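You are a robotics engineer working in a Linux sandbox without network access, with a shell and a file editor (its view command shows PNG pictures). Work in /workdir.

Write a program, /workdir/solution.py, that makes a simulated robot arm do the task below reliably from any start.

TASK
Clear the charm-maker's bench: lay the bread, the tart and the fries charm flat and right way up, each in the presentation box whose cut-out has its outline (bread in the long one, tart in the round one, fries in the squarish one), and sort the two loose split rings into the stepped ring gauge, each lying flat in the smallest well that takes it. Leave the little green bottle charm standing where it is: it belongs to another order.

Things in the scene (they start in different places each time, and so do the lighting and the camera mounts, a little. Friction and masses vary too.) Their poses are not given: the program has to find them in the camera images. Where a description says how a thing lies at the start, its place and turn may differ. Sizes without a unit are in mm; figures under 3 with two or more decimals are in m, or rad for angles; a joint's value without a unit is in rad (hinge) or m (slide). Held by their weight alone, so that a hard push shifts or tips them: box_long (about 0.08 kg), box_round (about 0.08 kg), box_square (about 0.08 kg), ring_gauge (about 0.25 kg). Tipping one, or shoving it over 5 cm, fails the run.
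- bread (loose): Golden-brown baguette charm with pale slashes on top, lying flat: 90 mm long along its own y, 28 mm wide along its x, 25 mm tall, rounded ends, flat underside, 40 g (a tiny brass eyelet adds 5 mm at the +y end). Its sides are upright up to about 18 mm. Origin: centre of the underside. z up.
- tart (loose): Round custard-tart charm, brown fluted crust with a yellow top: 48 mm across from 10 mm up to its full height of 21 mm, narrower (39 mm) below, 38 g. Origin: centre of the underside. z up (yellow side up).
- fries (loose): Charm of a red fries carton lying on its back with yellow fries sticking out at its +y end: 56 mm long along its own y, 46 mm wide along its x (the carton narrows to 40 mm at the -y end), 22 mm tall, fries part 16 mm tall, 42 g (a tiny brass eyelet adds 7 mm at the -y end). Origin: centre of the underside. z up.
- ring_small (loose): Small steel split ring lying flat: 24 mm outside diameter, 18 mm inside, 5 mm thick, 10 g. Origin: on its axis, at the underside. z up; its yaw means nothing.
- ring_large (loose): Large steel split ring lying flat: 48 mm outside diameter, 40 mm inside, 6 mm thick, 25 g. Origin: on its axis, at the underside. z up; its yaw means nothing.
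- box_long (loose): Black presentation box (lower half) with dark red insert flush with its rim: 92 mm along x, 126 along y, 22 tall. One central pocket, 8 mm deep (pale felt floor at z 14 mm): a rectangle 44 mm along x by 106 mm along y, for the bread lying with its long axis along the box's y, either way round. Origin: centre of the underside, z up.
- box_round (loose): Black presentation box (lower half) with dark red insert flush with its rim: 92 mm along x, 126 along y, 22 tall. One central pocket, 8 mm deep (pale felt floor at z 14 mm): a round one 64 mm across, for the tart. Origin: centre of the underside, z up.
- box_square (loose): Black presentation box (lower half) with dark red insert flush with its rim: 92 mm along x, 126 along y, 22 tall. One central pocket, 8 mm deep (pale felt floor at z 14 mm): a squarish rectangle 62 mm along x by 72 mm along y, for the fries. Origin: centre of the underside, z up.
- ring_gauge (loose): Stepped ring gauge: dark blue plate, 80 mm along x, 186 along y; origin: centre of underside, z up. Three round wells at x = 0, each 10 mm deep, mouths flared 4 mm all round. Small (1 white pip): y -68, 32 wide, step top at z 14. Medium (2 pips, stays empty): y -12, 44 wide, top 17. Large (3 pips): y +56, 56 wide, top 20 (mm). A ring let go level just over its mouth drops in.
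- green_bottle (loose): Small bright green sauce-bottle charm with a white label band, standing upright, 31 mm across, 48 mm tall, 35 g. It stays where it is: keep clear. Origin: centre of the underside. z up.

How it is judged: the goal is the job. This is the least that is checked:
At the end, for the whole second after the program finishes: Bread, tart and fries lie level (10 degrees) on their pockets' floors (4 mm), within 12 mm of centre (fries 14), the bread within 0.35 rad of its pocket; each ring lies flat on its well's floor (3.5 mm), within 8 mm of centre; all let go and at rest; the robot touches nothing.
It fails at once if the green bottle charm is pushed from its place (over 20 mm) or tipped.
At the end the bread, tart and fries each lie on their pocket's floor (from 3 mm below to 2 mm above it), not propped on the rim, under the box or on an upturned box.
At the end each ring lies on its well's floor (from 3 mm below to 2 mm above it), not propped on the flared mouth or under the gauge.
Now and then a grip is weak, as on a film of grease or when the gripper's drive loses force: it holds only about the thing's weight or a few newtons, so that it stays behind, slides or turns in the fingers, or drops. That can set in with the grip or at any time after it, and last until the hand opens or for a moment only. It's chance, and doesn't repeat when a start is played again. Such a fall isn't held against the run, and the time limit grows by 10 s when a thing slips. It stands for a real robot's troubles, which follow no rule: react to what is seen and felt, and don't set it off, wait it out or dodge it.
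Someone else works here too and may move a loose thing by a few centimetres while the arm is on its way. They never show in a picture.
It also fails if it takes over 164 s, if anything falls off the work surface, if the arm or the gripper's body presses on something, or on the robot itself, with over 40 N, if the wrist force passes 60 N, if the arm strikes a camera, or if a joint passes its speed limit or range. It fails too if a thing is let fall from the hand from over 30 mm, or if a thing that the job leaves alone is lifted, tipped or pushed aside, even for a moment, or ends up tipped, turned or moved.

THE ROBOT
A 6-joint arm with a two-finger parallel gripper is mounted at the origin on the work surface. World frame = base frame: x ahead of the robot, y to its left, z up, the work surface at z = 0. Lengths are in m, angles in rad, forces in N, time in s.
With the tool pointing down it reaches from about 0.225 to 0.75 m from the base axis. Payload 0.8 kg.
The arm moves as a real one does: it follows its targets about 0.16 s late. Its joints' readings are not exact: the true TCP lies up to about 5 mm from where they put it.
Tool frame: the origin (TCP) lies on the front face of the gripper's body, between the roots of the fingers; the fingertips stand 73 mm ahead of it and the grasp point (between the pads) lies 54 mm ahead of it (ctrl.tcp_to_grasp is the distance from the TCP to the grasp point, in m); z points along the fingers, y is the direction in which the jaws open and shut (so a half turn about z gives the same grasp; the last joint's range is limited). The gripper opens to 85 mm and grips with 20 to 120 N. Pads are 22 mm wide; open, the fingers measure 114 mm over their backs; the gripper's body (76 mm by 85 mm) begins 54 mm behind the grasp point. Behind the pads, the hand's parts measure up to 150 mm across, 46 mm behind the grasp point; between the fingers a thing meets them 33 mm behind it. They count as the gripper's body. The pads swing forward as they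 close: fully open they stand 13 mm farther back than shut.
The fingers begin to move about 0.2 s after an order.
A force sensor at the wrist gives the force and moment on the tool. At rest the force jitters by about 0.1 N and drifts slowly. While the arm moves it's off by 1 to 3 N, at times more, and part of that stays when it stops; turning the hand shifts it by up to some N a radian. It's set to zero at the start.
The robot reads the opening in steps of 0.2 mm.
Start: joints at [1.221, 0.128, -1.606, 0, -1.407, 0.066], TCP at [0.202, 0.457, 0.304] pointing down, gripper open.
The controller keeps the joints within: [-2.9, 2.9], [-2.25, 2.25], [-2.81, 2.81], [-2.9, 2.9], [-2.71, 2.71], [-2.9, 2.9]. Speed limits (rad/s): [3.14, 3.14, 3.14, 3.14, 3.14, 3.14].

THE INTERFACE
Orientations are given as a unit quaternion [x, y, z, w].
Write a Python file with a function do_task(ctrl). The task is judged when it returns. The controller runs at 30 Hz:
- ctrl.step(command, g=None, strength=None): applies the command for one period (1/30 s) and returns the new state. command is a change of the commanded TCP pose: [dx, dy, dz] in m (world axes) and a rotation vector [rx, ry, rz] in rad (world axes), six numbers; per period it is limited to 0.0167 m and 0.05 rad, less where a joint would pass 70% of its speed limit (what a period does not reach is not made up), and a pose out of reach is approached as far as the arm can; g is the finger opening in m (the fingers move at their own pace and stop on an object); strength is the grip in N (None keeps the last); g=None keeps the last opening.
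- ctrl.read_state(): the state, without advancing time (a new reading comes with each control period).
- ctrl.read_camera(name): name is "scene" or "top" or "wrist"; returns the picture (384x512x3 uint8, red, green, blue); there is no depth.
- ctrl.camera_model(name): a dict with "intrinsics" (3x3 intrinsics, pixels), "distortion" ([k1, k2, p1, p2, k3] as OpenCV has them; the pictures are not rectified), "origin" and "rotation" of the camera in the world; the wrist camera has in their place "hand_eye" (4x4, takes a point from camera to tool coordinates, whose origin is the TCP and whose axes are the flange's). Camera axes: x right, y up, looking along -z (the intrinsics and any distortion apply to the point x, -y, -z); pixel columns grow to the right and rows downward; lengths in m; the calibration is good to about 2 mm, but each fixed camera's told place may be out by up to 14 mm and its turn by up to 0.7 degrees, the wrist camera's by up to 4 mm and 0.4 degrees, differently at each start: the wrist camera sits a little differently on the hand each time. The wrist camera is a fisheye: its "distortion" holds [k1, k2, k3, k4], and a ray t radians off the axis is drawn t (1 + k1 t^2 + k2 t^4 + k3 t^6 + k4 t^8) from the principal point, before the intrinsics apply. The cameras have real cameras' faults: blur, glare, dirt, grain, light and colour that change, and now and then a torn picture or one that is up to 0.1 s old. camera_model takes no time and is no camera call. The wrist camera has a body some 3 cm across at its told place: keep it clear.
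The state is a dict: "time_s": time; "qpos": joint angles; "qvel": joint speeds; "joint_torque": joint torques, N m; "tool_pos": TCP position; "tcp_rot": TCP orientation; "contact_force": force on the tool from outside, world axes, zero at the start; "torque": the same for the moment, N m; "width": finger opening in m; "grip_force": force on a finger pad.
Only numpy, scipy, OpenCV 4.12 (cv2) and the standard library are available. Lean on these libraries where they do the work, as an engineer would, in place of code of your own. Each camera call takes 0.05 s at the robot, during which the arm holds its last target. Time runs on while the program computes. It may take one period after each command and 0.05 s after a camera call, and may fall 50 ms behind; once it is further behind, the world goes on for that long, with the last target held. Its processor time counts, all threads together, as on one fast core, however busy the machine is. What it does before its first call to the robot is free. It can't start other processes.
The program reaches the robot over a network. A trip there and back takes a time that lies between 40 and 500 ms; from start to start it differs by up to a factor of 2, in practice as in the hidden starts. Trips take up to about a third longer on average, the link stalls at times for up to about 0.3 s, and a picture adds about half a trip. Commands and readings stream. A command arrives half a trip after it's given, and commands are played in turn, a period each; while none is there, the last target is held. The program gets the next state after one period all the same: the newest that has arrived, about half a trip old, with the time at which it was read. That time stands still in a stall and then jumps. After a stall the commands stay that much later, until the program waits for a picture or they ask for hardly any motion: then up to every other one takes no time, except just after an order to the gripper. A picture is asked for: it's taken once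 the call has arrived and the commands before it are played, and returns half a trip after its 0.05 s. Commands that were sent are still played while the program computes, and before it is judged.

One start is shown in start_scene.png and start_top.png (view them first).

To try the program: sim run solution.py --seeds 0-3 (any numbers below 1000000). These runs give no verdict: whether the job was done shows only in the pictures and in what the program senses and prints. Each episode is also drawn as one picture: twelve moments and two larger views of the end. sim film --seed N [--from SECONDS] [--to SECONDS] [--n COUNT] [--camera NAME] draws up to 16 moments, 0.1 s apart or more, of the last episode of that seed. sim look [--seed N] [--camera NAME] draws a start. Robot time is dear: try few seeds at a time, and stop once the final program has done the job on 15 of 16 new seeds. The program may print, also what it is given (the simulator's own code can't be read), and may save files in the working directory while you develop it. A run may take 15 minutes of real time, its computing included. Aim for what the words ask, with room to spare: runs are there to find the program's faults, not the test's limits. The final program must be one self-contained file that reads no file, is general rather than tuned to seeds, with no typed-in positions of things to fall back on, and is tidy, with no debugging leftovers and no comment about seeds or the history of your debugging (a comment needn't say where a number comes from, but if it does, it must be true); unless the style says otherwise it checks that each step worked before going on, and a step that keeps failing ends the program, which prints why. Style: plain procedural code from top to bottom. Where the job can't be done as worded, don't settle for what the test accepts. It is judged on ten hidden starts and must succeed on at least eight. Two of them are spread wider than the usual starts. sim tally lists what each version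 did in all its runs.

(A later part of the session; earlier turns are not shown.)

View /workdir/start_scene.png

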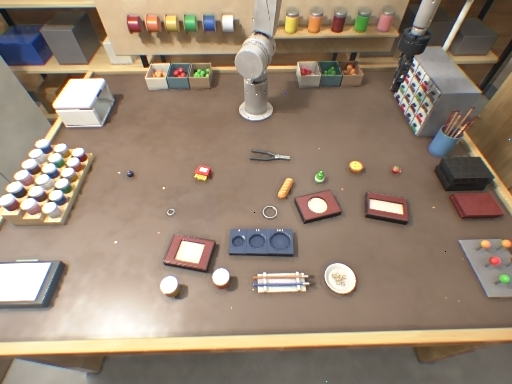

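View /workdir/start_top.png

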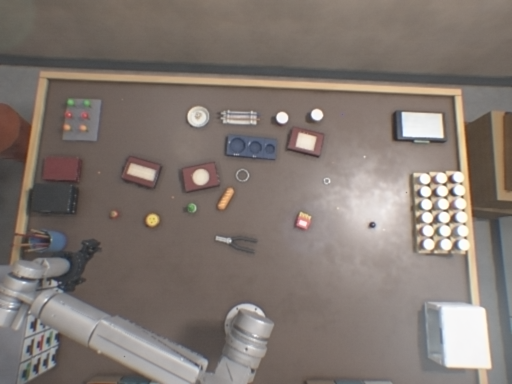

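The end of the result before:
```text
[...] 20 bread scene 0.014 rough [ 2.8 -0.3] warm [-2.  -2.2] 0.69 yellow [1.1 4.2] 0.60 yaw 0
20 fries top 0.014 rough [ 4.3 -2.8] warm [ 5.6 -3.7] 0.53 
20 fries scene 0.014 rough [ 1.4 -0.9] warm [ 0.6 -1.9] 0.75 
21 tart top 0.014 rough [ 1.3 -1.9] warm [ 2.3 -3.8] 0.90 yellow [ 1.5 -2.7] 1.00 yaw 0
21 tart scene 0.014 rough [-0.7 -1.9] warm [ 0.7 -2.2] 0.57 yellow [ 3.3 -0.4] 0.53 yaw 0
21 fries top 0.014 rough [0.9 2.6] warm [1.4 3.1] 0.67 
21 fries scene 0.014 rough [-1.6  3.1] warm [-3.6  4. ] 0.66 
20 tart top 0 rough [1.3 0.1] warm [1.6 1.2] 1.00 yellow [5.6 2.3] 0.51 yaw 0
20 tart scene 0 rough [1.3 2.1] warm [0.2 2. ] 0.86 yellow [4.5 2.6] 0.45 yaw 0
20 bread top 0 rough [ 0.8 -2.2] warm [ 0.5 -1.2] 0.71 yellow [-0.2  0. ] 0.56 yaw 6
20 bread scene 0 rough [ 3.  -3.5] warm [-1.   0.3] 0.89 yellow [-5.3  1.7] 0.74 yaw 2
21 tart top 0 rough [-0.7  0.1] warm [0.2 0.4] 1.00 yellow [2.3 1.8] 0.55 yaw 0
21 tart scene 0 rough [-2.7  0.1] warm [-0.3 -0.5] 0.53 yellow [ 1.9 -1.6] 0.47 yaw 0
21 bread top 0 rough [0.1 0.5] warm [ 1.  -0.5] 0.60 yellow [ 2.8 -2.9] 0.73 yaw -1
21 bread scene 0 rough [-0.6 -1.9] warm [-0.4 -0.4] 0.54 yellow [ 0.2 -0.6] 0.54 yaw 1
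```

```bash
cd /workdir && cat -n solution.py | sed -n 1,430p
```

```bash
cd /workdir && cat -n solution.py | sed -n 430,900p
```

```text
     1	"""Clear the charm-maker's bench: three charms into their boxes, two rings into the gauge.
     2	
     3	Things are found with the wrist camera: a template search in a picture rectified onto the
     4	bench gives a rough pose, and a fit of the thing's edges makes it exact. Where glare blinds
     5	it, the two fixed cameras stand in. All three are calibrated from the first pictures;
     6	heights are found by touch.
     7	A pose is (x, y, yaw). Shapes are written in mm, everything else is in m and rad.
     8	"""
     9	import cv2
    10	import numpy as np
    11	from scipy.ndimage import gaussian_filter1d
    12	from scipy.optimize import least_squares
    13	from scipy.spatial.transform import Rotation
    14	
    15	cv2.setNumThreads(1)
    16	MM = 0.001
    17	
    18	# ---------------------------------------------------------------- the job and the hand
    19	
    20	# thing: its holder, the width it is gripped across, and the fingertips' height over its underside
    21	JOBS = {
    22	    "ring_large": dict(holder="ring_gauge", width=0.048, tips=0.0008),
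    23	    "ring_small": dict(holder="ring_gauge", width=0.024, tips=0.0008),
    24	    "tart": dict(holder="box_round", width=0.048, tips=0.0105),
    25	    "fries": dict(holder="box_square", width=0.046, tips=0.0105),
    26	    "bread": dict(holder="box_long", width=0.028, tips=0.0105),
    27	}
    28	WELLS = ((-68, 32, 14), (-12, 44, 17), (56, 56, 20))      # y, width, top of its step (mm)
    29	STEP_ENDS = (-93, -45, 18, 93)                            # y at which the gauge's steps begin and end (mm)
    30	# width, length and corner radius of each box's pocket (mm)
    31	POCKETS = {"box_long": (44, 106, 0), "box_round": (64, 64, 32), "box_square": (62, 72, 0)}
    32	BENCH_COLOUR = (170, 148, 132)
    33	FRIES_SHIFT = 0.0025      # centres the fries together with their eyelet in the pocket
    34	
    35	OPENINGS = (0.0, 0.020, 0.036, 0.050, 0.066, 0.085)
    36	TIP_REACH = (0.0729, 0.0730, 0.0719, 0.0699, 0.0663, 0.0599)   # TCP to fingertips, measured
    37	OPEN = 0.085
    38	FINGER_THICKNESS = 0.0145
    39	PAD_WIDTH = 0.022
    40	GRIP = 25.0
    41	TRAVEL_Z = 0.150          # TCP height at which the hand and its load clear everything
    42	SURVEY_Z = 0.365
    43	TOUCH_FORCE = 3.5
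    44	TOUCH_LEAD = 0.0018       # how far a command may run ahead of the arm when feeling for contact
    45	GOOD_FIT = 0.7            # share of a thing's edges that must agree with the picture
    46	TRIES = 5
    47	REACH = (0.25, 0.74)
    48	WORK_CENTRE, WORK_RADIUS = np.array([0.45, 0.0]), 0.53
    49	BOTTLE_BERTH = 0.08       # how wide a load swerves around the bottle
    50	SURVEY_STOPS = ((0.39, 0.28), (0.42, 0.09), (0.42, -0.09), (0.39, -0.28))
    51	EXTRA_STOPS = ((0.27, -0.36), (0.28, -0.13), (0.28, 0.13), (0.27, 0.36), (0.48, 0.20), (0.48, -0.20))
    52	# viewpoints tried in turn against glare: where the thing lies relative to the hand
    53	STANDS = ((0.09, 0), (0.05, 0.09), (0.05, -0.09), (0.14, 0.07), (0.14, -0.07), (0.0, 0.13), (0.0, -0.13))
    54	
    55	
    56	class Failure(Exception):
    57	    """A step keeps failing, so the job ends."""
    58	
    59	
    60	class Mishap(Exception):
    61	    """One try at a thing went wrong, and another may follow."""
    62	
    63	
    64	# ---------------------------------------------------------------- shapes
    65	
    66	def rounded(width, length, radius=0.0, x=0.0, y=0.0):
    67	    """Closed anticlockwise outline of a rectangle with rounded corners."""
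    68	    points = []
    69	    for quarter, (sx, sy) in enumerate(((1, 1), (-1, 1), (-1, -1), (1, -1))):
    70	        a = (quarter + np.linspace(0, 1, 13)) * np.pi / 2
    71	        points += list(zip(x + sx * (width / 2 - radius) + radius * np.cos(a),
    72	                           y + sy * (length / 2 - radius) + radius * np.sin(a)))
    73	    return np.array(points + points[:1])
    74	
    75	
    76	def circle(diameter, x=0.0, y=0.0):
    77	    return rounded(diameter, diameter, diameter / 2, x, y)
    78	
    79	
    80	def resample(line, spacing):
    81	    """Evenly spaced points along a line, with their outward normals."""
    82	    line = np.asarray(line, float)
    83	    run = np.r_[0, np.cumsum(np.linalg.norm(np.diff(line, axis=0), axis=1))]
    84	    count = max(int(run[-1] / spacing), 2)
    85	    at = (np.arange(count) + 0.5) * run[-1] / count
    86	    before, points, after = (np.c_[np.interp(at + d, run, line[:, 0]), np.interp(at + d, run, line[:, 1])]
    87	                             for d in (-0.4, 0, 0.4))
    88	    tangent = (after - before) / np.linalg.norm(after - before, axis=1, keepdims=True)
    89	    return points, tangent[:, ::-1] * (1, -1)
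    90	
    91	
    92	def edge(line, levels, colour, spacing=3.0, hole=False):
    93	    """An edge inside which the RGB mix `colour` is higher than outside.
    94	
    95	    `levels` are the (height, inset) slices that can form it, depending on the viewpoint."""
    96	    points, normals = resample(line, spacing)
    97	    slices = np.array([np.c_[points - inset * normals, np.full(len(points), z)] for z, inset in levels])
    98	    return dict(slices=slices * MM, normals=normals, colour=np.array(colour, float), hole=hole)
    99	
   100	
   101	def make_models():
   102	    """Per thing: its outline and height, the period of its yaw, its top view (plane, paint and the
   103	    RGB mixes compared) and its edges. Colour differences are used because glare hardly alters them."""
   104	    warm, red, blue, green, bright = (1.1, 0, -0.8), (1, -1, 0), (-1, 0, 1), (-0.5, 1, -0.5), (0.2, 0.5, 0.3)
   105	    dim, yellow = np.multiply(bright, 0.4), (0, 1, -1)
   106	    white, models = (250, 245, 235), {}
   107	    for name, pocket in POCKETS.items():
   108	        models[name] = dict(
   109	            outline=rounded(92, 126), height=22, plane=22, period=np.pi, mixes=[red, dim],
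   110	            paint=[(rounded(92, 126), (65, 60, 60)), (rounded(87, 121), (165, 85, 90)), (rounded(*pocket), white)],
   111	            edges=[edge(rounded(87, 121), [(22, 0)], red, 6),
   112	                   edge(rounded(*pocket), [(14, 0), (22, 0)], (-0.6, 0.85, 0), hole=True)])
   113	
   114	    edges = []
   115	    for i, (y, _, top) in enumerate(WELLS):
   116	        low, high = STEP_ENDS[i:i + 2]
   117	        sides = [[(40, low), (40, high)], [(-40, high), (-40, low)]]
   118	        sides += [[(-40, low), (40, low)]] * (i == 0) + [[(40, high), (-40, high)]] * (i == 2)
   119	        edges += [edge(side, [(0, 0), (top, 0)], blue, 5) for side in sides]
   120	        for pip in range(i + 1):
   121	            edges.append(edge(circle(4.6, -36, y + 7 * (pip - i / 2)), [(top, 0)], bright, 2.3))
   122	    models["ring_gauge"] = dict(outline=rounded(80, 186), height=20, plane=17, period=np.pi, mixes=[blue],
   123	                                good_fit=0.8, paint=[(rounded(80, 186), (80, 100, 140))], edges=edges)
   124	
   125	    loaf = rounded(28, 90, 14)
   126	    models["bread"] = dict(outline=loaf, height=25, plane=14, period=np.pi, mixes=[yellow],
   127	                           paint=[(loaf, (250, 180, 100))],
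   128	                           edges=[edge(loaf, [(0, 0.2), (12, 0.2), (17, 1.3), (21, 4.1)], warm)])
   129	    models["tart"] = dict(outline=circle(48), height=21, plane=17, period=0, mixes=[yellow],
   130	                          paint=[(circle(48), (255, 220, 120))],
   131	                          edges=[edge(circle(47), [(0, 4), (10, 0), (20, 0)], warm)])
   132	    side = [(20, -28), (20, -16), (21.5, -16), (21.5, -4), (23, -4), (23, 8)]
   133	    carton = [(-x, y) for x, y in side[::-1]] + side
   134	    sticks, label = [(21, 8), (21, 25), (-21, 25), (-21, 8)], rounded(27, 17, y=-12)
   135	    models["fries"] = dict(outline=rounded(46, 56), height=22, plane=19, period=2 * np.pi, mixes=[red, yellow],
   136	                           good_fit=0.55,
   137	                           paint=[(sticks, (240, 215, 120)), (carton, (245, 100, 100)), (label, white)],
   138	                           edges=[edge(carton, [(0, 0), (22, 0)], red),
   139	                                  edge([(20, 8), (-20, 8)], [(17, 0), (22, 0)], red),
   140	                                  edge(sticks[:2], [(2, 0), (16, 0)], warm),
   141	                                  edge(sticks[2:], [(2, 0), (16, 0)], warm),
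   142	                                  edge(label, [(22, 0)], (-1, 1, 0))])
   143	    for name, outer, inner, top in (("ring_small", 24, 18, 5), ("ring_large", 48, 40, 6)):
   144	        models[name] = dict(
   145	            outline=circle(outer), height=top, plane=top, period=0, mixes=[bright], thin=True, good_fit=0.8,
   146	            paint=[(circle(outer + 3), (135, 115, 100)), (circle(outer), (235, 225, 220)),
   147	                   (circle(inner), (135, 115, 100)), (circle(inner - 3), BENCH_COLOUR)],
   148	            edges=[edge(circle(outer), [(top - 0.5, 0)], bright, outer / 10),
   149	                   edge(circle(inner), [(top - 0.5, 0)], np.negative(bright), outer / 10)])
   150	    models["green_bottle"] = dict(outline=circle(31), height=48, plane=28, period=0, mixes=[green],
   151	                                  paint=[(circle(26), (90, 200, 80))],
   152	                                  edges=[edge(circle(27), [(24, 0)], green)])
   153	    return models
   154	
   155	
   156	def make_seats():
   157	    """Per thing: the centre, outline, floor and rim of its pocket or well, in its holder's frame."""
   158	    seats = {name: dict(centre=np.zeros(2), outline=rounded(*POCKETS[job["holder"]]), floor=0.014, rim=0.022)
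   159	             for name, job in JOBS.items() if job["holder"] in POCKETS}
   160	    for name, (y, width, top) in (("ring_small", WELLS[0]), ("ring_large", WELLS[2])):
   161	        seats[name] = dict(centre=np.array([0, y * MM]), outline=circle(width, y=y),
   162	                           floor=(top - 10) * MM, rim=top * MM)
   163	    return seats
   164	
   165	
   166	MODELS = make_models()
   167	SEATS = make_seats()
   168	
   169	
   170	def turn(points, yaw):
   171	    """Plane points turned about the origin."""
   172	    c, s = np.cos(yaw), np.sin(yaw)
   173	    return np.asarray(points) @ np.array([[c, s], [-s, c]])
   174	
   175	
   176	def to_world(pose, points):
   177	    return turn(points, pose[2]) + pose[:2]
   178	
   179	
   180	def to_local(pose, points):
   181	    return turn(np.asarray(points) - pose[:2], -pose[2])
   182	
   183	
   184	def wrap(angle, period=2 * np.pi):
   185	    return (angle + period / 2) % period - period / 2
   186	
   187	
   188	def distance(a, b):
   189	    return float(np.hypot(a[0] - b[0], a[1] - b[1]))
   190	
   191	
   192	def depth_inside(outline, pose, point):
   193	    """How far a world point lies inside an outline at `pose`; negative outside."""
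   194	    return cv2.pointPolygonTest(outline.astype(np.float32), tuple(to_local(pose, point[:2]) / MM), True) * MM
   195	
   196	
   197	def is_ring(name):
   198	    return JOBS[name]["holder"] == "ring_gauge"
   199	
   200	
   201	def tip_reach(width):
   202	    """How far the fingertips stand ahead of the TCP at this opening."""
   203	    return float(np.interp(width, OPENINGS, TIP_REACH))
   204	
   205	
   206	# ---------------------------------------------------------------- camera geometry
   207	
   208	def camera_pose(robot, state, mount):
   209	    """Camera position and axes (x right, y down, z ahead) in the world.
   210	
   211	    `mount` holds the corrections: the camera's shift and turn on the hand, and the hand's
   212	    lean along and across the arm."""
   213	    hand_eye, tool = robot["camera"]["hand_eye"], Rotation.from_quat(state["tcp_rot"])
   214	    tips = np.array([0, 0, TIP_REACH[0]])
   215	    bearing = np.arctan2(state["tool_pos"][1], state["tool_pos"][0])
   216	    leaning = Rotation.from_rotvec([*turn(mount[6:], bearing), 0]) * tool
   217	    origin = state["tool_pos"] + tool.apply(tips) + leaning.apply(hand_eye[:3, 3] + mount[:3] - tips)
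   218	    return origin, (leaning * Rotation.from_rotvec(mount[3:6])).as_matrix() @ hand_eye[:3, :3] * (1, -1, -1)
   219	
   220	
   221	def project(view, points):
   222	    """Pixels of world points."""
   223	    rays = ((points - view["origin"]) @ view["axes"]).reshape(-1, 1, 3)
   224	    if view["fisheye"]:
   225	        flat = rays[..., :2] / np.maximum(rays[..., 2:], 0.01)
   226	        pixels = cv2.fisheye.distortPoints(flat, view["intrinsics"], view["distortion"])
   227	    else:
   228	        pixels, _ = cv2.projectPoints(rays, np.zeros(3), np.zeros(3), view["intrinsics"], view["distortion"])
   229	    return pixels.reshape(points.shape[:-1] + (2,)).astype(np.float32)
   230	
   231	
   232	def make_view(robot, image, state, held=None):
   233	    """A wrist picture with its geometry and a mask of what the hand and its load leave free."""
   234	    origin, axes = camera_pose(robot, state, robot["mount"])
   235	    view = dict(image=image.astype(np.float32), state=state, origin=origin, axes=axes, fisheye=True,
   236	                intrinsics=robot["camera"]["intrinsics"], distortion=robot["camera"]["distortion"])
   237	    half, tip = state["width"] / 2, tip_reach(state["width"])
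   238	    slabs = ((0.013, half - 0.002, tip + 0.002), (0.013, half + 0.010, tip + 0.002),
   239	             (0.013, half - 0.002, tip - 0.040), (0.013, half + 0.030, tip - 0.035), (0.008, 0.080, 0.0))
   240	    parts = [[(sx * x, sy * y, z) for x, y, z in slabs for sx in (-1, 1)] for sy in (-1, 1)]
   241	    if held:
   242	        model, underside = MODELS[held], tip + JOBS[held]["tips"]
   243	        parts.append([(y * 1.15 * MM, x * 1.15 * MM, z) for x, y in model["outline"]
   244	                      for z in (underside, underside - model["height"] * MM)])
   245	    free = np.zeros(image.shape[:2], np.uint8)
   246	    free[2:260, 2:-2] = 1
   247	    for part in parts:
   248	        pixels = project(view, Rotation.from_quat(state["tcp_rot"]).apply(part) + state["tool_pos"])
   249	        cv2.fillConvexPoly(free, cv2.convexHull(pixels.astype(np.int32)), 0)
   250	    view["free"] = free
   251	    return view
   252	
   253	
   254	def fixed_camera(model):
   255	    """A fixed camera's geometry as it is told, in the form that a view has."""
   256	    return dict(origin=np.array(model["origin"]), axes=Rotation.from_quat(model["rotation"]).as_matrix() * (1, -1, -1),
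   257	                intrinsics=model["intrinsics"], distortion=model["distortion"], fisheye=False)
   258	
   259	
   260	def sample(view, points):
   261	    """Colours at a 2-D array of world points, and whether each point is in sight."""
   262	    pixels = project(view, points)
   263	    return (cv2.remap(view["image"], pixels, None, cv2.INTER_LINEAR),
   264	            cv2.remap(view["free"], pixels, None, cv2.INTER_NEAREST) > 0)
   265	
   266	
   267	def plane_grid(centre, half, z, step):
   268	    """World points on a level square; columns run along x and rows along y."""
   269	    ticks = np.arange(-half, half + step / 2, step)
   270	    x, y = np.meshgrid(centre[0] + ticks, centre[1] + ticks)
   271	    return np.dstack([x, y, np.full_like(x, z)])
   272	
   273	
   274	# ---------------------------------------------------------------- finding things in a picture
   275	
   276	def features(rgb, model):
   277	    """The channels a thing is matched in; for a thin one only their fine detail, without the glare's slope."""
   278	    picture = rgb @ np.array(model["mixes"], np.float32).T
   279	    if model.get("thin"):
   280	        picture -= cv2.GaussianBlur(picture, (0, 0), 2).reshape(picture.shape)
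   281	    return picture
   282	
   283	
   284	def make_template(model):
   285	    """The thing's top view with a little bench around it, and the size of its cells."""
   286	    size = np.abs(model["outline"]).max(axis=0)
   287	    step = 1.5 if size.max() < 20 else 2.0 if size.max() < 25 else 2.5 if size.max() < 50 else 4.0
   288	    half = np.round((size + 5) / step)
   289	    cells = (2 * half + 1).astype(int)
   290	    canvas = np.full((cells[1] * 8, cells[0] * 8, 3), BENCH_COLOUR, np.uint8)
   291	    for line, colour in model["paint"]:
   292	        cv2.fillPoly(canvas, [np.round((np.divide(line, step) + half) * 8 + 3.5).astype(np.int32)], colour)
   293	    canvas = cv2.resize(canvas.astype(np.float32), tuple(cells), interpolation=cv2.INTER_AREA)
   294	    return features(cv2.GaussianBlur(canvas, (0, 0), 0.6), model), step * MM
   295	
   296	
   297	TEMPLATES = {name: make_template(model) for name, model in MODELS.items()}
   298	
   299	
   300	def match(view, name, centre, radius, floor, count):
   301	    """The best `count` template matches within `radius` of `centre`: (likeness, pose)."""
   302	    model, (template, step) = MODELS[name], TEMPLATES[name]
   303	    reach, (rows, cols) = int(radius / step), template.shape[:2]
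   304	    half = reach + max(rows, cols) // 2
   305	    rgb, seen = sample(view, plane_grid(centre, half * step, floor + model["plane"] * MM, step))
   306	    if not seen.any():
   307	        return []
   308	    rgb[~seen] = np.median(rgb[seen][::7], axis=0)
   309	    picture = features(rgb, model)
   310	    picture += np.random.default_rng(0).standard_normal(picture.shape, np.float32) * 2   # flat areas must not match
   311	    window = np.array([2 * reach + cols, 2 * reach + rows])
   312	    outside = cv2.circle(np.ones((2 * reach + 1,) * 2, np.uint8), (reach, reach), reach, 0, -1) > 0
   313	    peaks = []
   314	    for yaw in np.arange(0, model["period"] or 0.1, np.pi / 15):
   315	        warp = cv2.getRotationMatrix2D((half, half), np.degrees(yaw), 1)
   316	        warp[:, 2] += window // 2 - half
   317	        turned = cv2.warpAffine(picture, warp, tuple(window), borderMode=cv2.BORDER_REPLICATE)
   318	        scores = cv2.matchTemplate(turned, template, cv2.TM_CCOEFF_NORMED)
   319	        scores[outside] = 0
   320	        for _ in range(count):
   321	            _, likeness, _, cell = cv2.minMaxLoc(scores)
   322	            peaks.append((likeness, np.r_[to_world(np.r_[centre[:2], yaw], np.subtract(cell, reach) * step), yaw]))
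   323	            cv2.circle(scores, cell, int(0.03 / step), 0, -1)
   324	    found = []
   325	    for likeness, pose in sorted(peaks, key=lambda peak: -peak[0]):
   326	        if likeness > 0.25 and all(distance(pose, other) > 0.03 for _, other in found):
   327	            found.append((likeness, pose))
   328	    return found[:count]
   329	
   330	
   331	def edge_profiles(view, model, pose, floor, offsets):
   332	    """For each edge point in sight: its place and normal, and the colour's fall across it."""
   333	    points, normals, colours = [], [], []
   334	    for line in model["edges"]:
   335	        slices = np.dstack([to_world(pose, line["slices"][..., :2]), line["slices"][..., 2] + floor])
   336	        normal, rays = turn(line["normals"], pose[2]), slices - view["origin"]
   337	        outward = (rays[..., :2] * normal).sum(axis=2) / -rays[..., 2]
   338	        level = outward.argmin(axis=0) if line["hole"] else outward.argmax(axis=0)
   339	        points.append(slices[level, np.arange(len(level))])
   340	        normals.append(normal)
   341	        colours.append(np.tile(line["colour"], (len(level), 1)))
   342	    points, normals, colours = np.vstack(points), np.vstack(normals), np.vstack(colours)
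   343	    across = points[:, None] + offsets[:, None] * np.c_[normals, np.zeros(len(normals))][:, None]
   344	    along = np.c_[-normals[:, 1], normals[:, 0], np.zeros(len(normals))][:, None] * 0.8 * MM
   345	    strips = [sample(view, across + k * along) for k in (-1, 0, 1)]
   346	    profile = (sum(rgb for rgb, _ in strips) / 3 * colours[:, None]).sum(axis=2)
   347	    fall, seen = -gaussian_filter1d(profile, 1.5, axis=1, order=1), strips[1][1]
   348	    fall[~cv2.erode(seen.astype(np.uint8), np.ones((1, 7))).astype(bool)] = 0
   349	    in_sight = seen[:, np.abs(offsets) < 2.1 * MM].all(axis=1)
   350	    return points[in_sight, :2], normals[in_sight], fall[in_sight], in_sight.mean()
   351	
   352	
   353	def fit_edges(view, name, pose, floor, least_in_sight=0.4):
   354	    """Refine a rough pose on the thing's edges; returns it with the share of edges that agree."""
   355	    spacing = (0.5 if view["fisheye"] else 1.25) * MM      # the fixed cameras' pixels are coarser
   356	    model, pose, offsets = MODELS[name], np.array(pose, float), np.arange(-32, 33) * spacing
   357	    for stage in range(4):
   358	        points, normals, fall, in_sight = edge_profiles(view, model, pose, floor, offsets)
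   359	        if in_sight < least_in_sight:
   360	            return pose, 0.0
   361	        arms = points - pose[:2]
   362	        motion = np.c_[normals, (arms[:, 0] * normals[:, 1] - arms[:, 1] * normals[:, 0]) * bool(model["period"])]
   363	        rows = np.arange(len(points))
   364	        if stage < 2:
   365	            shifts, turns = np.arange(-5, 6) * MM, np.arange(-8, 9) * 0.02 if model["period"] else [0]
   366	            trials = np.array(np.meshgrid(shifts, shifts, turns)).reshape(3, -1).T
   367	            columns = np.clip(np.round(trials @ motion.T / spacing).astype(int) + 32, 0, 64)
   368	            strength = np.maximum(fall, 0) / (np.abs(fall).max(axis=1, keepdims=True) + 2)
   369	            pose += trials[strength[rows, columns].sum(axis=1).argmax()]
   370	            continue
   371	        peak = 27 + fall[:, 27:38].argmax(axis=1)
   372	        left, top, right = (fall[rows, peak + k] for k in (-1, 0, 1))
   373	        sharp = (top > 2.0) & (top >= left) & (top >= right)
   374	        if sharp.sum() < 8:
   375	            return pose, 0.0
   376	        error = offsets[peak] + spacing / 2 * (right - left) / np.maximum(2 * top - left - right, 1e-6)
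   377	        change = least_squares(lambda d: np.r_[motion[sharp] @ d - error[sharp], 0.05 * d[:2], 0.002 * d[2]] / MM,
   378	                               np.zeros(3), loss="cauchy", f_scale=1.4 * spacing / MM, x_scale=(MM, MM, 0.02),
   379	                               max_nfev=6).x
   380	        pose += change
   381	    pixel = np.linalg.norm(view["origin"] - (*pose[:2], floor)) / view["intrinsics"][0, 0]
   382	    return pose, float(np.mean(sharp & (np.abs(motion @ change - error) < 0.6 * MM + 0.6 * pixel)))
   383	
   384	
   385	def detect(view, name, centre, radius, floor=0.0, count=1):
   386	    """Sightings of a thing near `centre`, best first."""
   387	    sightings = []
   388	    for likeness, rough in match(view, name, centre, radius, floor, count):
   389	        pose, fit = fit_edges(view, name, rough, floor)
   390	        if name == "ring_gauge":      # only its pips tell its ends apart, and they must do so clearly
   391	            ways = (pose, fit), fit_edges(view, name, rough + (0, 0, np.pi), floor)
   392	            (_, worse), (pose, fit) = sorted(ways, key=lambda way: way[1])
   393	            fit = fit if fit > worse + 0.08 else 0.0
   394	        sightings.append(dict(name=name, view=view, pose=pose, fit=fit, likeness=likeness, score=fit * likeness))
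   395	    return sorted(sightings, key=lambda s: -s["score"])
   396	
   397	
   398	def in_glare(view, name, pose, floor):
   399	    """Whether the surface around a thing is overexposed in this picture, which washes the thing out."""
   400	    around = to_world(pose, resample(MODELS[name]["outline"], 4)[0] * 1.15 * MM)
   401	    rgb, seen = sample(view, np.c_[around, np.full(len(around), floor)][None])
   402	    return np.sum(rgb[seen].max(axis=1) > 245) > 0.4 * seen.sum()
   403	
   404	
   405	def good_fit(name):
   406	    return MODELS[name].get("good_fit", GOOD_FIT)
   407	
   408	
   409	def is_good(sighting):
   410	    if not sighting["view"]["fisheye"]:      # a fixed camera blurs the edges, so the template counts for more
   411	        return sighting["fit"] >= 0.4 and sighting["likeness"] >= (0.6 if sighting["fit"] > 0.9 else 0.74)
   412	    return sighting["fit"] >= good_fit(sighting["name"]) and sighting["likeness"] >= 0.45
   413	
   414	
   415	# ---------------------------------------------------------------- moving
   416	
   417	def tick(robot, shift=(0, 0, 0), spin=0.0):
   418	    """One control period. Notes where the load was lost if the fingers close past it."""
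   419	    state = robot["state"] = robot["ctrl"].step([*shift, 0, 0, spin], robot["opening"], GRIP)
   420	    robot["position"] = robot["position"] + shift
   421	    robot["yaw"] += spin
   422	    if robot["held"] and state["width"] < JOBS[robot["held"]]["width"] - 0.009:
   423	        robot["poses"][robot["held"]][:2] = state["tool_pos"][:2]
   424	        robot["held"], robot["dropped"] = None, True
   425	    return state
   426	
   427	
   428	def hand_yaw(state):
   429	    x_axis = Rotation.from_quat(state["tcp_rot"]).apply([1, 0, 0])
   430	    return np.arctan2(x_axis[1], x_axis[0])
```

```text
   430	    return np.arctan2(x_axis[1], x_axis[0])
   431	
   432	
   433	def glide(robot, hand, z, speed=0.35):
   434	    """Send the hand smoothly to a pose and TCP height, without waiting for it to arrive."""
   435	    shift, spin = np.r_[hand[:2], z] - robot["position"], hand[2] - robot["yaw"]
   436	    length = np.linalg.norm(shift)
   437	    seconds = max(1.5 * length / speed, np.sqrt(6 * length / 1.8), 1.5 * abs(spin) / 1.4, np.sqrt(abs(spin)))
   438	    phase = np.linspace(0, 1, int(seconds * 30) + 2)
   439	    for share in np.diff(phase * phase * (3 - 2 * phase)):
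   440	        tick(robot, shift * share, spin * share)
   441	
   442	
   443	def move(robot, hand, z, speed=0.35):
   444	    """Move to a pose and TCP height and wait until the arm stands there."""
   445	    for _ in range(3):
   446	        glide(robot, hand, z, speed)
   447	        for _ in range(40):
   448	            state = tick(robot)
   449	            if robot["dropped"]:
   450	                raise Mishap("it slipped out of the fingers")
   451	            yaw_error = wrap(hand_yaw(state) - robot["yaw"])
   452	            if np.linalg.norm(state["tool_pos"] - robot["position"]) < 0.0006 and abs(yaw_error) < 0.004:
   453	                return
   454	        robot["position"] = np.array(state["tool_pos"])
   455	        robot["yaw"] += yaw_error
   456	    raise Failure(f"the arm does not reach {np.round(hand, 3)} at height {z:.3f}")
   457	
   458	
   459	def here(robot):
   460	    return np.r_[robot["position"][:2], robot["yaw"]]
   461	
   462	
   463	def rise(robot):
   464	    if robot["position"][2] < TRAVEL_Z - MM:
   465	        glide(robot, here(robot), TRAVEL_Z, 0.2)
   466	
   467	
   468	def skirt_bottle(robot, hand):
   469	    """Swerve if the straight way to `hand` would take a load over the bottle."""
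   470	    start, bottle = here(robot), robot["poses"]["green_bottle"][:2]
   471	    way = hand - start
   472	    share = (bottle - start[:2]) @ way[:2] / (way[:2] @ way[:2] + 1e-9)
   473	    nearest = start + share * way
   474	    gap = distance(nearest, bottle)
   475	    berth = min(BOTTLE_BERTH, distance(start, bottle), distance(hand, bottle))
   476	    if robot["held"] and 0 < share < 1 and gap < 0.8 * berth:
   477	        nearest[:2] = bottle + (nearest[:2] - bottle) / gap * BOTTLE_BERTH
   478	        glide(robot, nearest, TRAVEL_Z)
   479	
   480	
   481	def travel(robot, hand):
   482	    rise(robot)
   483	    skirt_bottle(robot, hand)
   484	    move(robot, hand, TRAVEL_Z)
   485	
   486	
   487	def feel_down(robot, lowest):
   488	    """Creep down until something is touched, then ease off. Returns the TCP height of the touch or None.
   489	
   490	    Commands stay just ahead of the arm's readings, so a slow link cannot build up force."""
   491	    rest = np.median([tick(robot)["contact_force"][2] for _ in range(5)])
   492	    for _ in range(600):
   493	        state = robot["state"]
   494	        z = state["tool_pos"][2]
   495	        if state["contact_force"][2] - rest > TOUCH_FORCE:
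   496	            tick(robot, (0, 0, z + 0.0006 - robot["position"][2]))
   497	            return z
   498	        if z < lowest + 0.0004:
   499	            return None
   500	        goal = max(robot["position"][2] - 0.0004, z - TOUCH_LEAD, lowest)
   501	        tick(robot, (0, 0, goal - robot["position"][2]))
   502	    raise Failure("the arm does not follow on the way down")
   503	
   504	
   505	def set_fingers(robot, opening):
   506	    """Order an opening and wait until the fingers have reached it or stopped on something."""
   507	    robot["opening"], widths = opening, []
   508	    for _ in range(60):
   509	        state = tick(robot)
   510	        widths.append(state["width"])
   511	        pressing = opening < state["width"] and state["grip_force"] > 0.5 * GRIP
   512	        if abs(state["width"] - opening) < 0.0006 or (pressing and len(widths) > 12 and np.ptp(widths[-5:]) < 0.0003):
   513	            break
   514	    return state
   515	
   516	
   517	def choose_yaw(robot, spot, yaw):
   518	    """Of the two hand yaws that make the same grasp, the nearer one that suits the wrist."""
   519	    bearing = np.arctan2(spot[1], spot[0])
   520	    options = bearing + wrap(yaw - bearing, np.pi) + np.array([-np.pi, 0, np.pi])
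   521	    return min(options[np.abs(options - bearing) < 2.1], key=lambda option: abs(option - robot["yaw"]))
   522	
   523	
   524	def snap(robot):
   525	    image = robot["ctrl"].read_camera("wrist")
   526	    return make_view(robot, image, tick(robot), robot["held"])
   527	
   528	
   529	def snap_fixed(robot):
   530	    """A view from each fixed camera, by name."""
   531	    images = {name: robot["ctrl"].read_camera(name) for name in robot["fixed"]}
   532	    return {name: dict(robot["fixed"][name], image=image.astype(np.float32), free=np.ones(image.shape[:2], np.uint8))
   533	            for name, image in images.items()}
   534	
   535	
   536	# ---------------------------------------------------------------- survey and calibration
   537	
   538	def in_work_area(pose):
   539	    """Within reach, and short of the trays and stacks at the bench's ends."""
   540	    return np.hypot(*pose[:2]) < REACH[1] + 0.06 and abs(pose[1]) < WORK_RADIUS
   541	
   542	
   543	def choose_sightings(sightings, taken):
   544	    """For each thing the sighting that others best agree with; no two things share a spot."""
   545	    for s in sightings:
   546	        s["peers"] = [t for t in sightings if t["name"] == s["name"] and distance(s["pose"], t["pose"]) < 0.025]
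   547	    chosen = {}
   548	    for s in sorted(sightings, key=lambda s: -s["score"] - 0.15 * sum(t["score"] for t in s["peers"])):
   549	        spots = taken + [t["pose"] for t in chosen.values()]
   550	        if s["name"] not in chosen and all(distance(s["pose"], spot) > 0.025 for spot in spots):
   551	            chosen[s["name"]] = s
   552	    return chosen
   553	
   554	
   555	def survey(robot, names, stops):
   556	    """Fly over the bench and note where the named things are. Returns the views and the sightings."""
   557	    sightings, views = [], []
   558	    taken = [pose for name, pose in robot["poses"].items() if name in JOBS and name not in names]
   559	    for x, y in stops:
   560	        rise(robot)
   561	        move(robot, (x, y, 0.0), SURVEY_Z)
   562	        views.append(snap(robot))
   563	        for name in names:
   564	            found = detect(views[-1], name, views[-1]["origin"] + (0.02, 0, 0), 0.36, count=3)
   565	            sightings += [s for s in found if is_good(s) and s["score"] > 0.55 and in_work_area(s["pose"])]
   566	        chosen = choose_sightings(sightings, taken)
   567	        if len(names) == 1 and chosen:
   568	            break
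   569	    robot["poses"].update({name: s["pose"].copy() for name, s in chosen.items()})
   570	    return views, [peer for s in chosen.values() for peer in s["peers"]]
   571	
   572	
   573	def search(robot, name, stops):
   574	    print(f"searching the bench for {name}")
   575	    if not survey(robot, [name], stops)[1]:
   576	        raise Failure(f"cannot find {name}")
   577	
   578	
   579	def sight_rays(sightings):
   580	    """Each sighting as a ray in its camera's axes, with the height of the point that it aims at."""
   581	    heights = np.array([MODELS[s["name"]]["plane"] * MM for s in sightings])
   582	    return np.array([(np.r_[s["pose"][:2], z] - s["view"]["origin"]) @ s["view"]["axes"]
   583	                     for s, z in zip(sightings, heights)]), heights
   584	
   585	
   586	def meet_planes(origins, rays, heights):
   587	    return origins[..., :2] + rays[:, :2] * ((heights - origins[..., 2]) / rays[:, 2])[:, None]
   588	
   589	
   590	def calibrate(robot, sightings):
   591	    """Correct the wrist camera's mount so that all sightings of a thing agree.
   592	
   593	    Turning the hand on the spot shows where its axis lies in the picture; the survey's
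   594	    long baseline gives the camera's height and tilt."""
   595	    poses = robot["poses"]
   596	    hub = min(poses.values(), key=lambda a: sum(min(distance(a, b), 0.2) for b in poses.values()))
   597	    hub = hub[:2] * np.clip(np.hypot(*hub[:2]), 0.35, 0.58) / np.hypot(*hub[:2])
   598	    for spin in (-1.3, 0.0, 1.3):
   599	        move(robot, (*hub, np.arctan2(hub[1], hub[0]) + spin), TRAVEL_Z + 0.03)
   600	        view = snap(robot)
   601	        for name, pose in poses.items():
   602	            if distance(pose, view["origin"]) < 0.24:
   603	                sightings += [s for s in detect(view, name, pose, 0.015) if is_good(s)]
   604	
   605	    views = list({id(s["view"]): s["view"] for s in sightings}.values())
   606	    which = [[view is s["view"] for view in views].index(True) for s in sightings]
   607	    names = np.array([s["name"] for s in sightings])
   608	    rays, heights = sight_rays(sightings)
   609	    weights = np.where(names == "green_bottle", 0.1, 1) / (0.003 * np.linalg.norm(rays, axis=1))
   610	    expected = np.array([0.003, 0.003, 0.005] + [0.005] * 5)
   611	
   612	    def places(mount):
   613	        origins, axes = (np.array(a)[which] for a in zip(*(camera_pose(robot, v["state"], mount) for v in views)))
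   614	        return meet_planes(origins, np.einsum("nij,nj->ni", axes, rays), heights)
   615	
   616	    def misfit(mount):
   617	        spots = places(mount)
   618	        for name in poses:
   619	            spots[names == name] -= np.average(spots[names == name], 0, weights[names == name] ** 2)
   620	        return np.r_[(spots * weights[:, None]).ravel(), mount / expected]
   621	
   622	    result = least_squares(misfit, robot["mount"], loss="soft_l1", x_scale=expected)
   623	    robot["mount"] = result.x
   624	    for name, pose in poses.items():
   625	        pose[:2] = np.median(places(result.x)[names == name], axis=0)
   626	    print(f"wrist camera calibrated on {len(sightings)} sightings: shift {np.round(result.x[:3] / MM, 1)} mm")
   627	
   628	
   629	def align_fixed(robot, camera, view):
   630	    """Correct a fixed camera's place and turn so that it sees things where the wrist camera found them."""
   631	    sightings = [s for name, pose in robot["poses"].items() if name != "green_bottle"
   632	                 for s in detect(view, name, pose, 0.04) if is_good(s)]
   633	    if len(sightings) < 4:
   634	        print(f"the {camera} camera sees too little to be of use")
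   635	        del robot["fixed"][camera]
   636	        return
   637	    rays, heights = sight_rays(sightings)
   638	    known = np.array([robot["poses"][s["name"]][:2] for s in sightings])
   639	    expected = np.array([0.008] * 3 + [0.007] * 3)
   640	
   641	    def corrected(change):
   642	        return dict(origin=view["origin"] + change[:3],
   643	                    axes=Rotation.from_rotvec(change[3:]).as_matrix() @ view["axes"])
   644	
   645	    def misfit(change):
   646	        pose = corrected(change)
   647	        spots = meet_planes(pose["origin"], rays @ pose["axes"].T, heights)
   648	        return np.r_[(spots - known).ravel() / MM, change / expected]
   649	
   650	    pose = corrected(least_squares(misfit, np.zeros(6), loss="soft_l1", x_scale=expected).x)
   651	    robot["fixed"][camera].update(pose)
   652	    view.update(pose)
   653	
   654	
   655	def spot_fixed(robot, views, name, centre=WORK_CENTRE, radius=WORK_RADIUS, floor=0.0):
   656	    """Find a thing on `floor` in the fixed cameras' views and note its pose. Returns the better view, or None."""
   657	    holder = JOBS[name]["holder"] if name in JOBS else None
   658	    taken = [pose for other, pose in robot["poses"].items() if other not in (name, holder)]
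   659	    sightings = [s for camera in robot["fixed"] for s in detect(views[camera], name, centre, radius, floor, count=5)
   660	                 if is_good(s) and in_work_area(s["pose"]) and floor_under(robot, name, s["pose"]) == floor]
   661	    best = choose_sightings(sightings, taken).get(name)
   662	    if best is None:
   663	        return None
   664	    agreeing = [s["pose"][:2] for s in best["peers"] if distance(s["pose"], best["pose"]) < 0.009]
   665	    robot["poses"][name] = np.r_[np.mean(agreeing, axis=0), best["pose"][2]]
   666	    return best["view"]
   667	
   668	
   669	def find_clutter(robot, views):
   670	    """Points of the bench that most survey pictures show covered by something not in the job."""
   671	    grid = plane_grid(WORK_CENTRE, WORK_RADIUS, 0.008, 0.003)
   672	    odd, seen_by = np.zeros(grid.shape[:2]), np.zeros(grid.shape[:2])
   673	    for view in views:
   674	        view["origin"], view["axes"] = camera_pose(robot, view["state"], robot["mount"])
   675	        rgb, seen = sample(view, grid)
   676	        rgb[~seen] = np.median(rgb[seen][::7], axis=0)
   677	        bench = cv2.medianBlur(rgb.astype(np.uint8), 27).astype(np.float32)
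   678	        ratio = np.log((cv2.GaussianBlur(rgb, (0, 0), 0.8) + 10) / (bench + 10))
   679	        seen &= (bench.min(axis=2) < 225) & (np.linalg.norm(grid - view["origin"], axis=2) < 0.54)
   680	        odd += seen & ((np.ptp(ratio, axis=2) > 0.16) | (np.abs(ratio.mean(axis=2) + 0.04) > 0.24))
   681	        seen_by += seen
   682	    covered = cv2.morphologyEx((odd > 0.49 * seen_by).astype(np.uint8), cv2.MORPH_OPEN, np.ones((2, 2)))
   683	    return np.array([point for point in grid[covered > 0][:, :2] if all(
   684	        distance(point, pose) > 0.12 or depth_inside(MODELS[name]["outline"], pose, point) < -0.017
   685	        for name, pose in robot["poses"].items())]).reshape(-1, 2)
   686	
   687	
   688	def map_bench(robot):
   689	    """Find every thing and the clutter around them, calibrating the cameras on the way."""
   690	    fixed_views = snap_fixed(robot)
   691	    views, sightings = survey(robot, list(MODELS), SURVEY_STOPS)
   692	    if len(robot["poses"]) < 4:
   693	        raise Failure("the wrist camera makes out too few things to be calibrated")
   694	    calibrate(robot, sightings)
   695	    for camera, view in fixed_views.items():
   696	        align_fixed(robot, camera, view)
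   697	    for name in MODELS:
   698	        if name not in robot["poses"] and not spot_fixed(robot, fixed_views, name):
   699	            search(robot, name, EXTRA_STOPS)
   700	    robot["clutter"] = find_clutter(robot, views)
   701	
   702	
   703	# ---------------------------------------------------------------- looking closely
   704	
   705	def floor_under(robot, name, pose):
   706	    """Height of what a thing at `pose` lies on: its seat's floor, a holder's top or the bench."""
   707	    if name not in JOBS:
   708	        return 0.0
   709	    if distance(pose, seat_pose(robot, name)) < 0.012:
   710	        return SEATS[name]["floor"]
   711	    for holder in {job["holder"] for job in JOBS.values()}:
   712	        if depth_inside(MODELS[holder]["outline"], robot["poses"][holder], pose) > 0:
   713	            return MODELS[holder]["plane"] * MM
   714	    return 0.0
   715	
   716	
   717	def seat_pose(robot, name):
   718	    holder = robot["poses"][JOBS[name]["holder"]]
   719	    return np.r_[to_world(holder, SEATS[name]["centre"]), holder[2]]
   720	
   721	
   722	def look(robot, name, yaw, stands):
   723	    """Find a thing near where it was, trying one viewpoint after another. Returns the view or None."""
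   724	    pose = robot["poses"][name]
   725	    for stand in stands:
   726	        hand = np.r_[pose[:2] - turn(stand, yaw), yaw]
   727	        if hand[0] < 0.15 or not REACH[0] < np.hypot(*hand[:2]) < REACH[1]:
   728	            continue
   729	        travel(robot, hand)
   730	        view = snap(robot)
   731	        for s in detect(view, name, pose, 0.07, floor_under(robot, name, pose), count=2):
   732	            if is_good(s):
   733	                robot["poses"][name] = fit_edges(view, name, s["pose"], floor_under(robot, name, s["pose"]))[0]
   734	                return view
   735	    return None
   736	
   737	
   738	def look_from_afar(robot, name):
   739	    """Swing the arm out of the way and find a thing with the fixed cameras. Returns the view or None."""
   740	    pose = robot["poses"][name]
   741	    bearing = np.arctan2(pose[1], pose[0])
   742	    spot = turn((0.38, 0), bearing - np.copysign(0.6, bearing))
   743	    travel(robot, np.r_[spot, choose_yaw(robot, spot, robot["yaw"])])
   744	    views = snap_fixed(robot)
   745	    return spot_fixed(robot, views, name, pose, 0.08, floor_under(robot, name, pose)) or spot_fixed(robot, views, name)
   746	
   747	
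   748	def follow_neighbours(robot, view, name):
   749	    """Update the poses of the things around one that is about to be gripped."""
   750	    for other, pose in robot["poses"].items():
   751	        if other != name and distance(pose, robot["poses"][name]) < 0.2:
   752	            for s in detect(view, other, pose, 0.05, floor_under(robot, other, pose)):
   753	                if is_good(s) and s["score"] > 0.65:
   754	                    robot["poses"][other] = s["pose"]
   755	
   756	
   757	def find(robot, name, yaw, stands):
   758	    """Measure a thing's pose afresh, searching the whole bench if it is not where it was."""
   759	    view = look(robot, name, yaw, stands[:3])
   760	    if view is None and name != "ring_small":      # that one is too fine for the fixed cameras
   761	        print(f"no clear view of {name} from the wrist: using the fixed cameras")
   762	        view = look_from_afar(robot, name)
   763	    if view is None:
   764	        view = look(robot, name, yaw, stands[3:])
   765	    if view is None:
   766	        search(robot, name, SURVEY_STOPS + EXTRA_STOPS)
   767	        view = look(robot, name, choose_yaw(robot, robot["poses"][name], yaw), stands)
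   768	    if view is None:
   769	        raise Failure(f"cannot get a clear view of {name}")
   770	    return view
   771	
   772	
   773	def approach(robot, name, plan, stands):
   774	    """Bring the hand just over its goal at a thing that may have been moved meanwhile.
   775	
   776	    `plan` gives the goal for the thing's latest pose. Returns it, and whether a last
   777	    picture from there confirmed the pose."""
   778	    for attempt in range(TRIES):
   779	        before = robot["poses"][name].copy()
   780	        view = find(robot, name, plan()["hand"][2], stands)
   781	        if attempt == 0 and view["fisheye"] and distance(before, robot["poses"][name]) > 0.012:
   782	            continue
   783	        if name in JOBS:
   784	            follow_neighbours(robot, view, name)
   785	        goal, pose = plan(), robot["poses"][name]
   786	        robot["opening"] = goal["opening"]
   787	        skirt_bottle(robot, goal["hand"])
   788	        glide(robot, goal["hand"], TRAVEL_Z)
   789	        move(robot, goal["hand"], goal["hover"], 0.2)
   790	        last, floor = snap(robot), floor_under(robot, name, pose)
   791	        now, fit = fit_edges(last, name, pose, floor, least_in_sight=0.12)
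   792	        confirmed = fit >= good_fit(name) and distance(now, pose) < 0.007
   793	        blinded = fit < good_fit(name) and (in_glare(last, name, pose, floor) or not view["fisheye"])
   794	        if confirmed or blinded or (attempt > 0 and distance(before, pose) < 0.003):
   795	            return goal, confirmed
   796	        if name in JOBS:
   797	            rise(robot)
   798	            robot["opening"] = OPEN
   799	    raise Failure(f"{name} does not stay in one place")
   800	
   801	
   802	# ---------------------------------------------------------------- picking and placing
   803	
   804	def plan_grasp(robot, name):
   805	    """The hand pose and opening that leave the fingers most room among the neighbours."""
   806	    pose, job, floor = robot["poses"][name], JOBS[name], floor_under(robot, name, robot["poses"][name])
   807	    obstacles = [robot["clutter"]]
   808	    for other, model in MODELS.items():
   809	        if other != name and (floor == 0 or other == "green_bottle"):
   810	            outline = circle(55) if other == "green_bottle" else model["outline"]    # it reaches the knuckles
   811	            obstacles.append(to_world(robot["poses"][other], resample(outline, 3)[0] * MM))
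   812	    obstacles = np.vstack(obstacles)
   813	    yaws = [pose[2] + np.pi / 2] if MODELS[name]["period"] else np.arange(0, np.pi, np.pi / 18)
   814	    slides = {"bread": (0, -0.008, 0.008, -0.016, 0.016), "fries": (0.001,)}.get(name, (0,))
   815	    options = []
   816	    for yaw in yaws:
   817	        for slide in slides:
   818	            hand = np.r_[to_world(pose, (0, slide)), choose_yaw(robot, pose, yaw)]
   819	            for gap in (0.009, 0.006, 0.003):
   820	                extent = (PAD_WIDTH / 2, job["width"] / 2 + gap + FINGER_THICKNESS)
   821	                beyond = np.abs(to_local(hand, obstacles)) - extent
   822	                room = (np.linalg.norm(np.maximum(beyond, 0), axis=1) + np.minimum(beyond.max(axis=1), 0)).min()
   823	                merit = (min(room, gap) + 0.2 * min(room, 0.02) - 0.15 * abs(slide)
   824	                         - 0.001 * abs(hand[2] - robot["yaw"]))
   825	                options.append(dict(merit=merit, hand=hand, opening=job["width"] + 2 * gap, room=room, floor=floor))
   826	    best = max(options, key=lambda option: option["merit"])
   827	    best["hover"] = robot["bench"] + floor + 0.034 + tip_reach(best["opening"])
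   828	    return best
   829	
   830	
   831	def reach_down(robot, name, goal, confirmed):
   832	    """Lower the open fingers around a thing: by touch for a flat one, or where the way is in doubt."""
   833	    job, hand, on_bench = JOBS[name], goal["hand"], goal["floor"] == 0
   834	    reach_open, reach_shut = tip_reach(goal["opening"]), tip_reach(job["width"])
   835	    surface = robot["bench"] + goal["floor"]
   836	    free_way = confirmed and goal["room"] > -0.003 and on_bench
   837	    if is_ring(name) or not on_bench:
   838	        if free_way:
   839	            move(robot, hand, surface + robot["bench_doubt"] + reach_open, 0.08)
   840	        touch = feel_down(robot, surface - 0.012 + reach_open)
   841	        if touch is None or (on_bench and touch - reach_open - surface > robot["bench_doubt"]):
   842	            raise Mishap("the fingertips did not land where they should")
   843	        if on_bench:
   844	            robot["bench"], robot["bench_doubt"] = touch - reach_open, 0.004
   845	        move(robot, hand, touch - reach_open + min(job["tips"], 0.0015) + reach_shut)
   846	    elif free_way:
   847	        move(robot, hand, surface + job["tips"] + reach_shut, 0.06)
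   848	    elif feel_down(robot, surface + job["tips"] + reach_shut) is not None:
   849	        raise Mishap("a finger landed on something")
   850	
   851	
   852	def set_down(robot, name, lowest):
   853	    """Lower the load until it, or the fingertips holding a ring, meet something, and let go."""
   854	    touch = feel_down(robot, lowest)
   855	    robot["held"], robot["dropped"] = None, False
   856	    if touch is not None and is_ring(name):
   857	        move(robot, here(robot), touch + 0.003)        # out of the flare, so that the fingers can open
   858	    opening = JOBS[name]["width"] + 0.012
   859	    for _ in range(3):
   860	        if set_fingers(robot, opening)["width"] > opening - 0.002:
   861	            return
   862	        set_fingers(robot, robot["state"]["width"] - 0.002)      # wedged against a rim: ease off and rise
   863	        move(robot, here(robot), robot["position"][2] + 0.004)
   864	    raise Failure(f"the fingers cannot let go of {name}")
   865	
   866	
   867	def pick(robot, name):
   868	    """Grip a thing and lift it. Returns its pose in the hand's frame."""
   869	    robot["opening"] = OPEN
   870	    goal, confirmed = approach(robot, name, lambda: plan_grasp(robot, name), ((0.02, 0),) + STANDS)
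   871	    reach_down(robot, name, goal, confirmed)
   872	    hand, grip_z, pose = goal["hand"], robot["position"][2], robot["poses"][name]
   873	    width = set_fingers(robot, JOBS[name]["width"] - 0.015)["width"]
   874	    if not -(0.006 if is_ring(name) else 0.003) < width - JOBS[name]["width"] < 0.005:
   875	        set_fingers(robot, goal["opening"])
   876	        raise Mishap(f"the fingers stopped at {width / MM:.0f} mm")
   877	    robot["held"] = name
   878	    in_hand = np.array([to_local(hand, pose[:2])[0], 0, np.round((pose[2] - hand[2]) / (np.pi / 2)) * np.pi / 2])
   879	    move(robot, hand, TRAVEL_Z, 0.15)
   880	    if robot["state"]["grip_force"] < 0.4 * GRIP:
   881	        move(robot, hand, grip_z + 0.012, 0.15)
   882	        set_down(robot, name, grip_z)
   883	        raise Mishap("the grip was weak, so it was put back")
   884	    return in_hand
   885	
   886	
   887	def plan_release(robot, name, in_hand):
   888	    """The hand pose that puts the load over the middle of its seat."""
   889	    seat = seat_pose(robot, name)
   890	    if name == "tart":
   891	        yaw = choose_yaw(robot, seat, robot["yaw"])
   892	    else:
   893	        yaw = choose_yaw(robot, seat, seat[2] + np.pi / 2)      # jaws across the holder's long side
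   894	    offset = in_hand[:2] - (turn((0, FRIES_SHIFT), in_hand[2]) if name == "fries" else 0)
   895	    load = tip_reach(JOBS[name]["width"]) + JOBS[name]["tips"]
   896	    return dict(hand=np.r_[seat[:2] - turn(offset, yaw), yaw], opening=robot["opening"], load=load,
   897	                hover=robot["bench"] + SEATS[name]["rim"] + 0.018 + load)
   898	
   899	
   900	def place(robot, name, in_hand):
```

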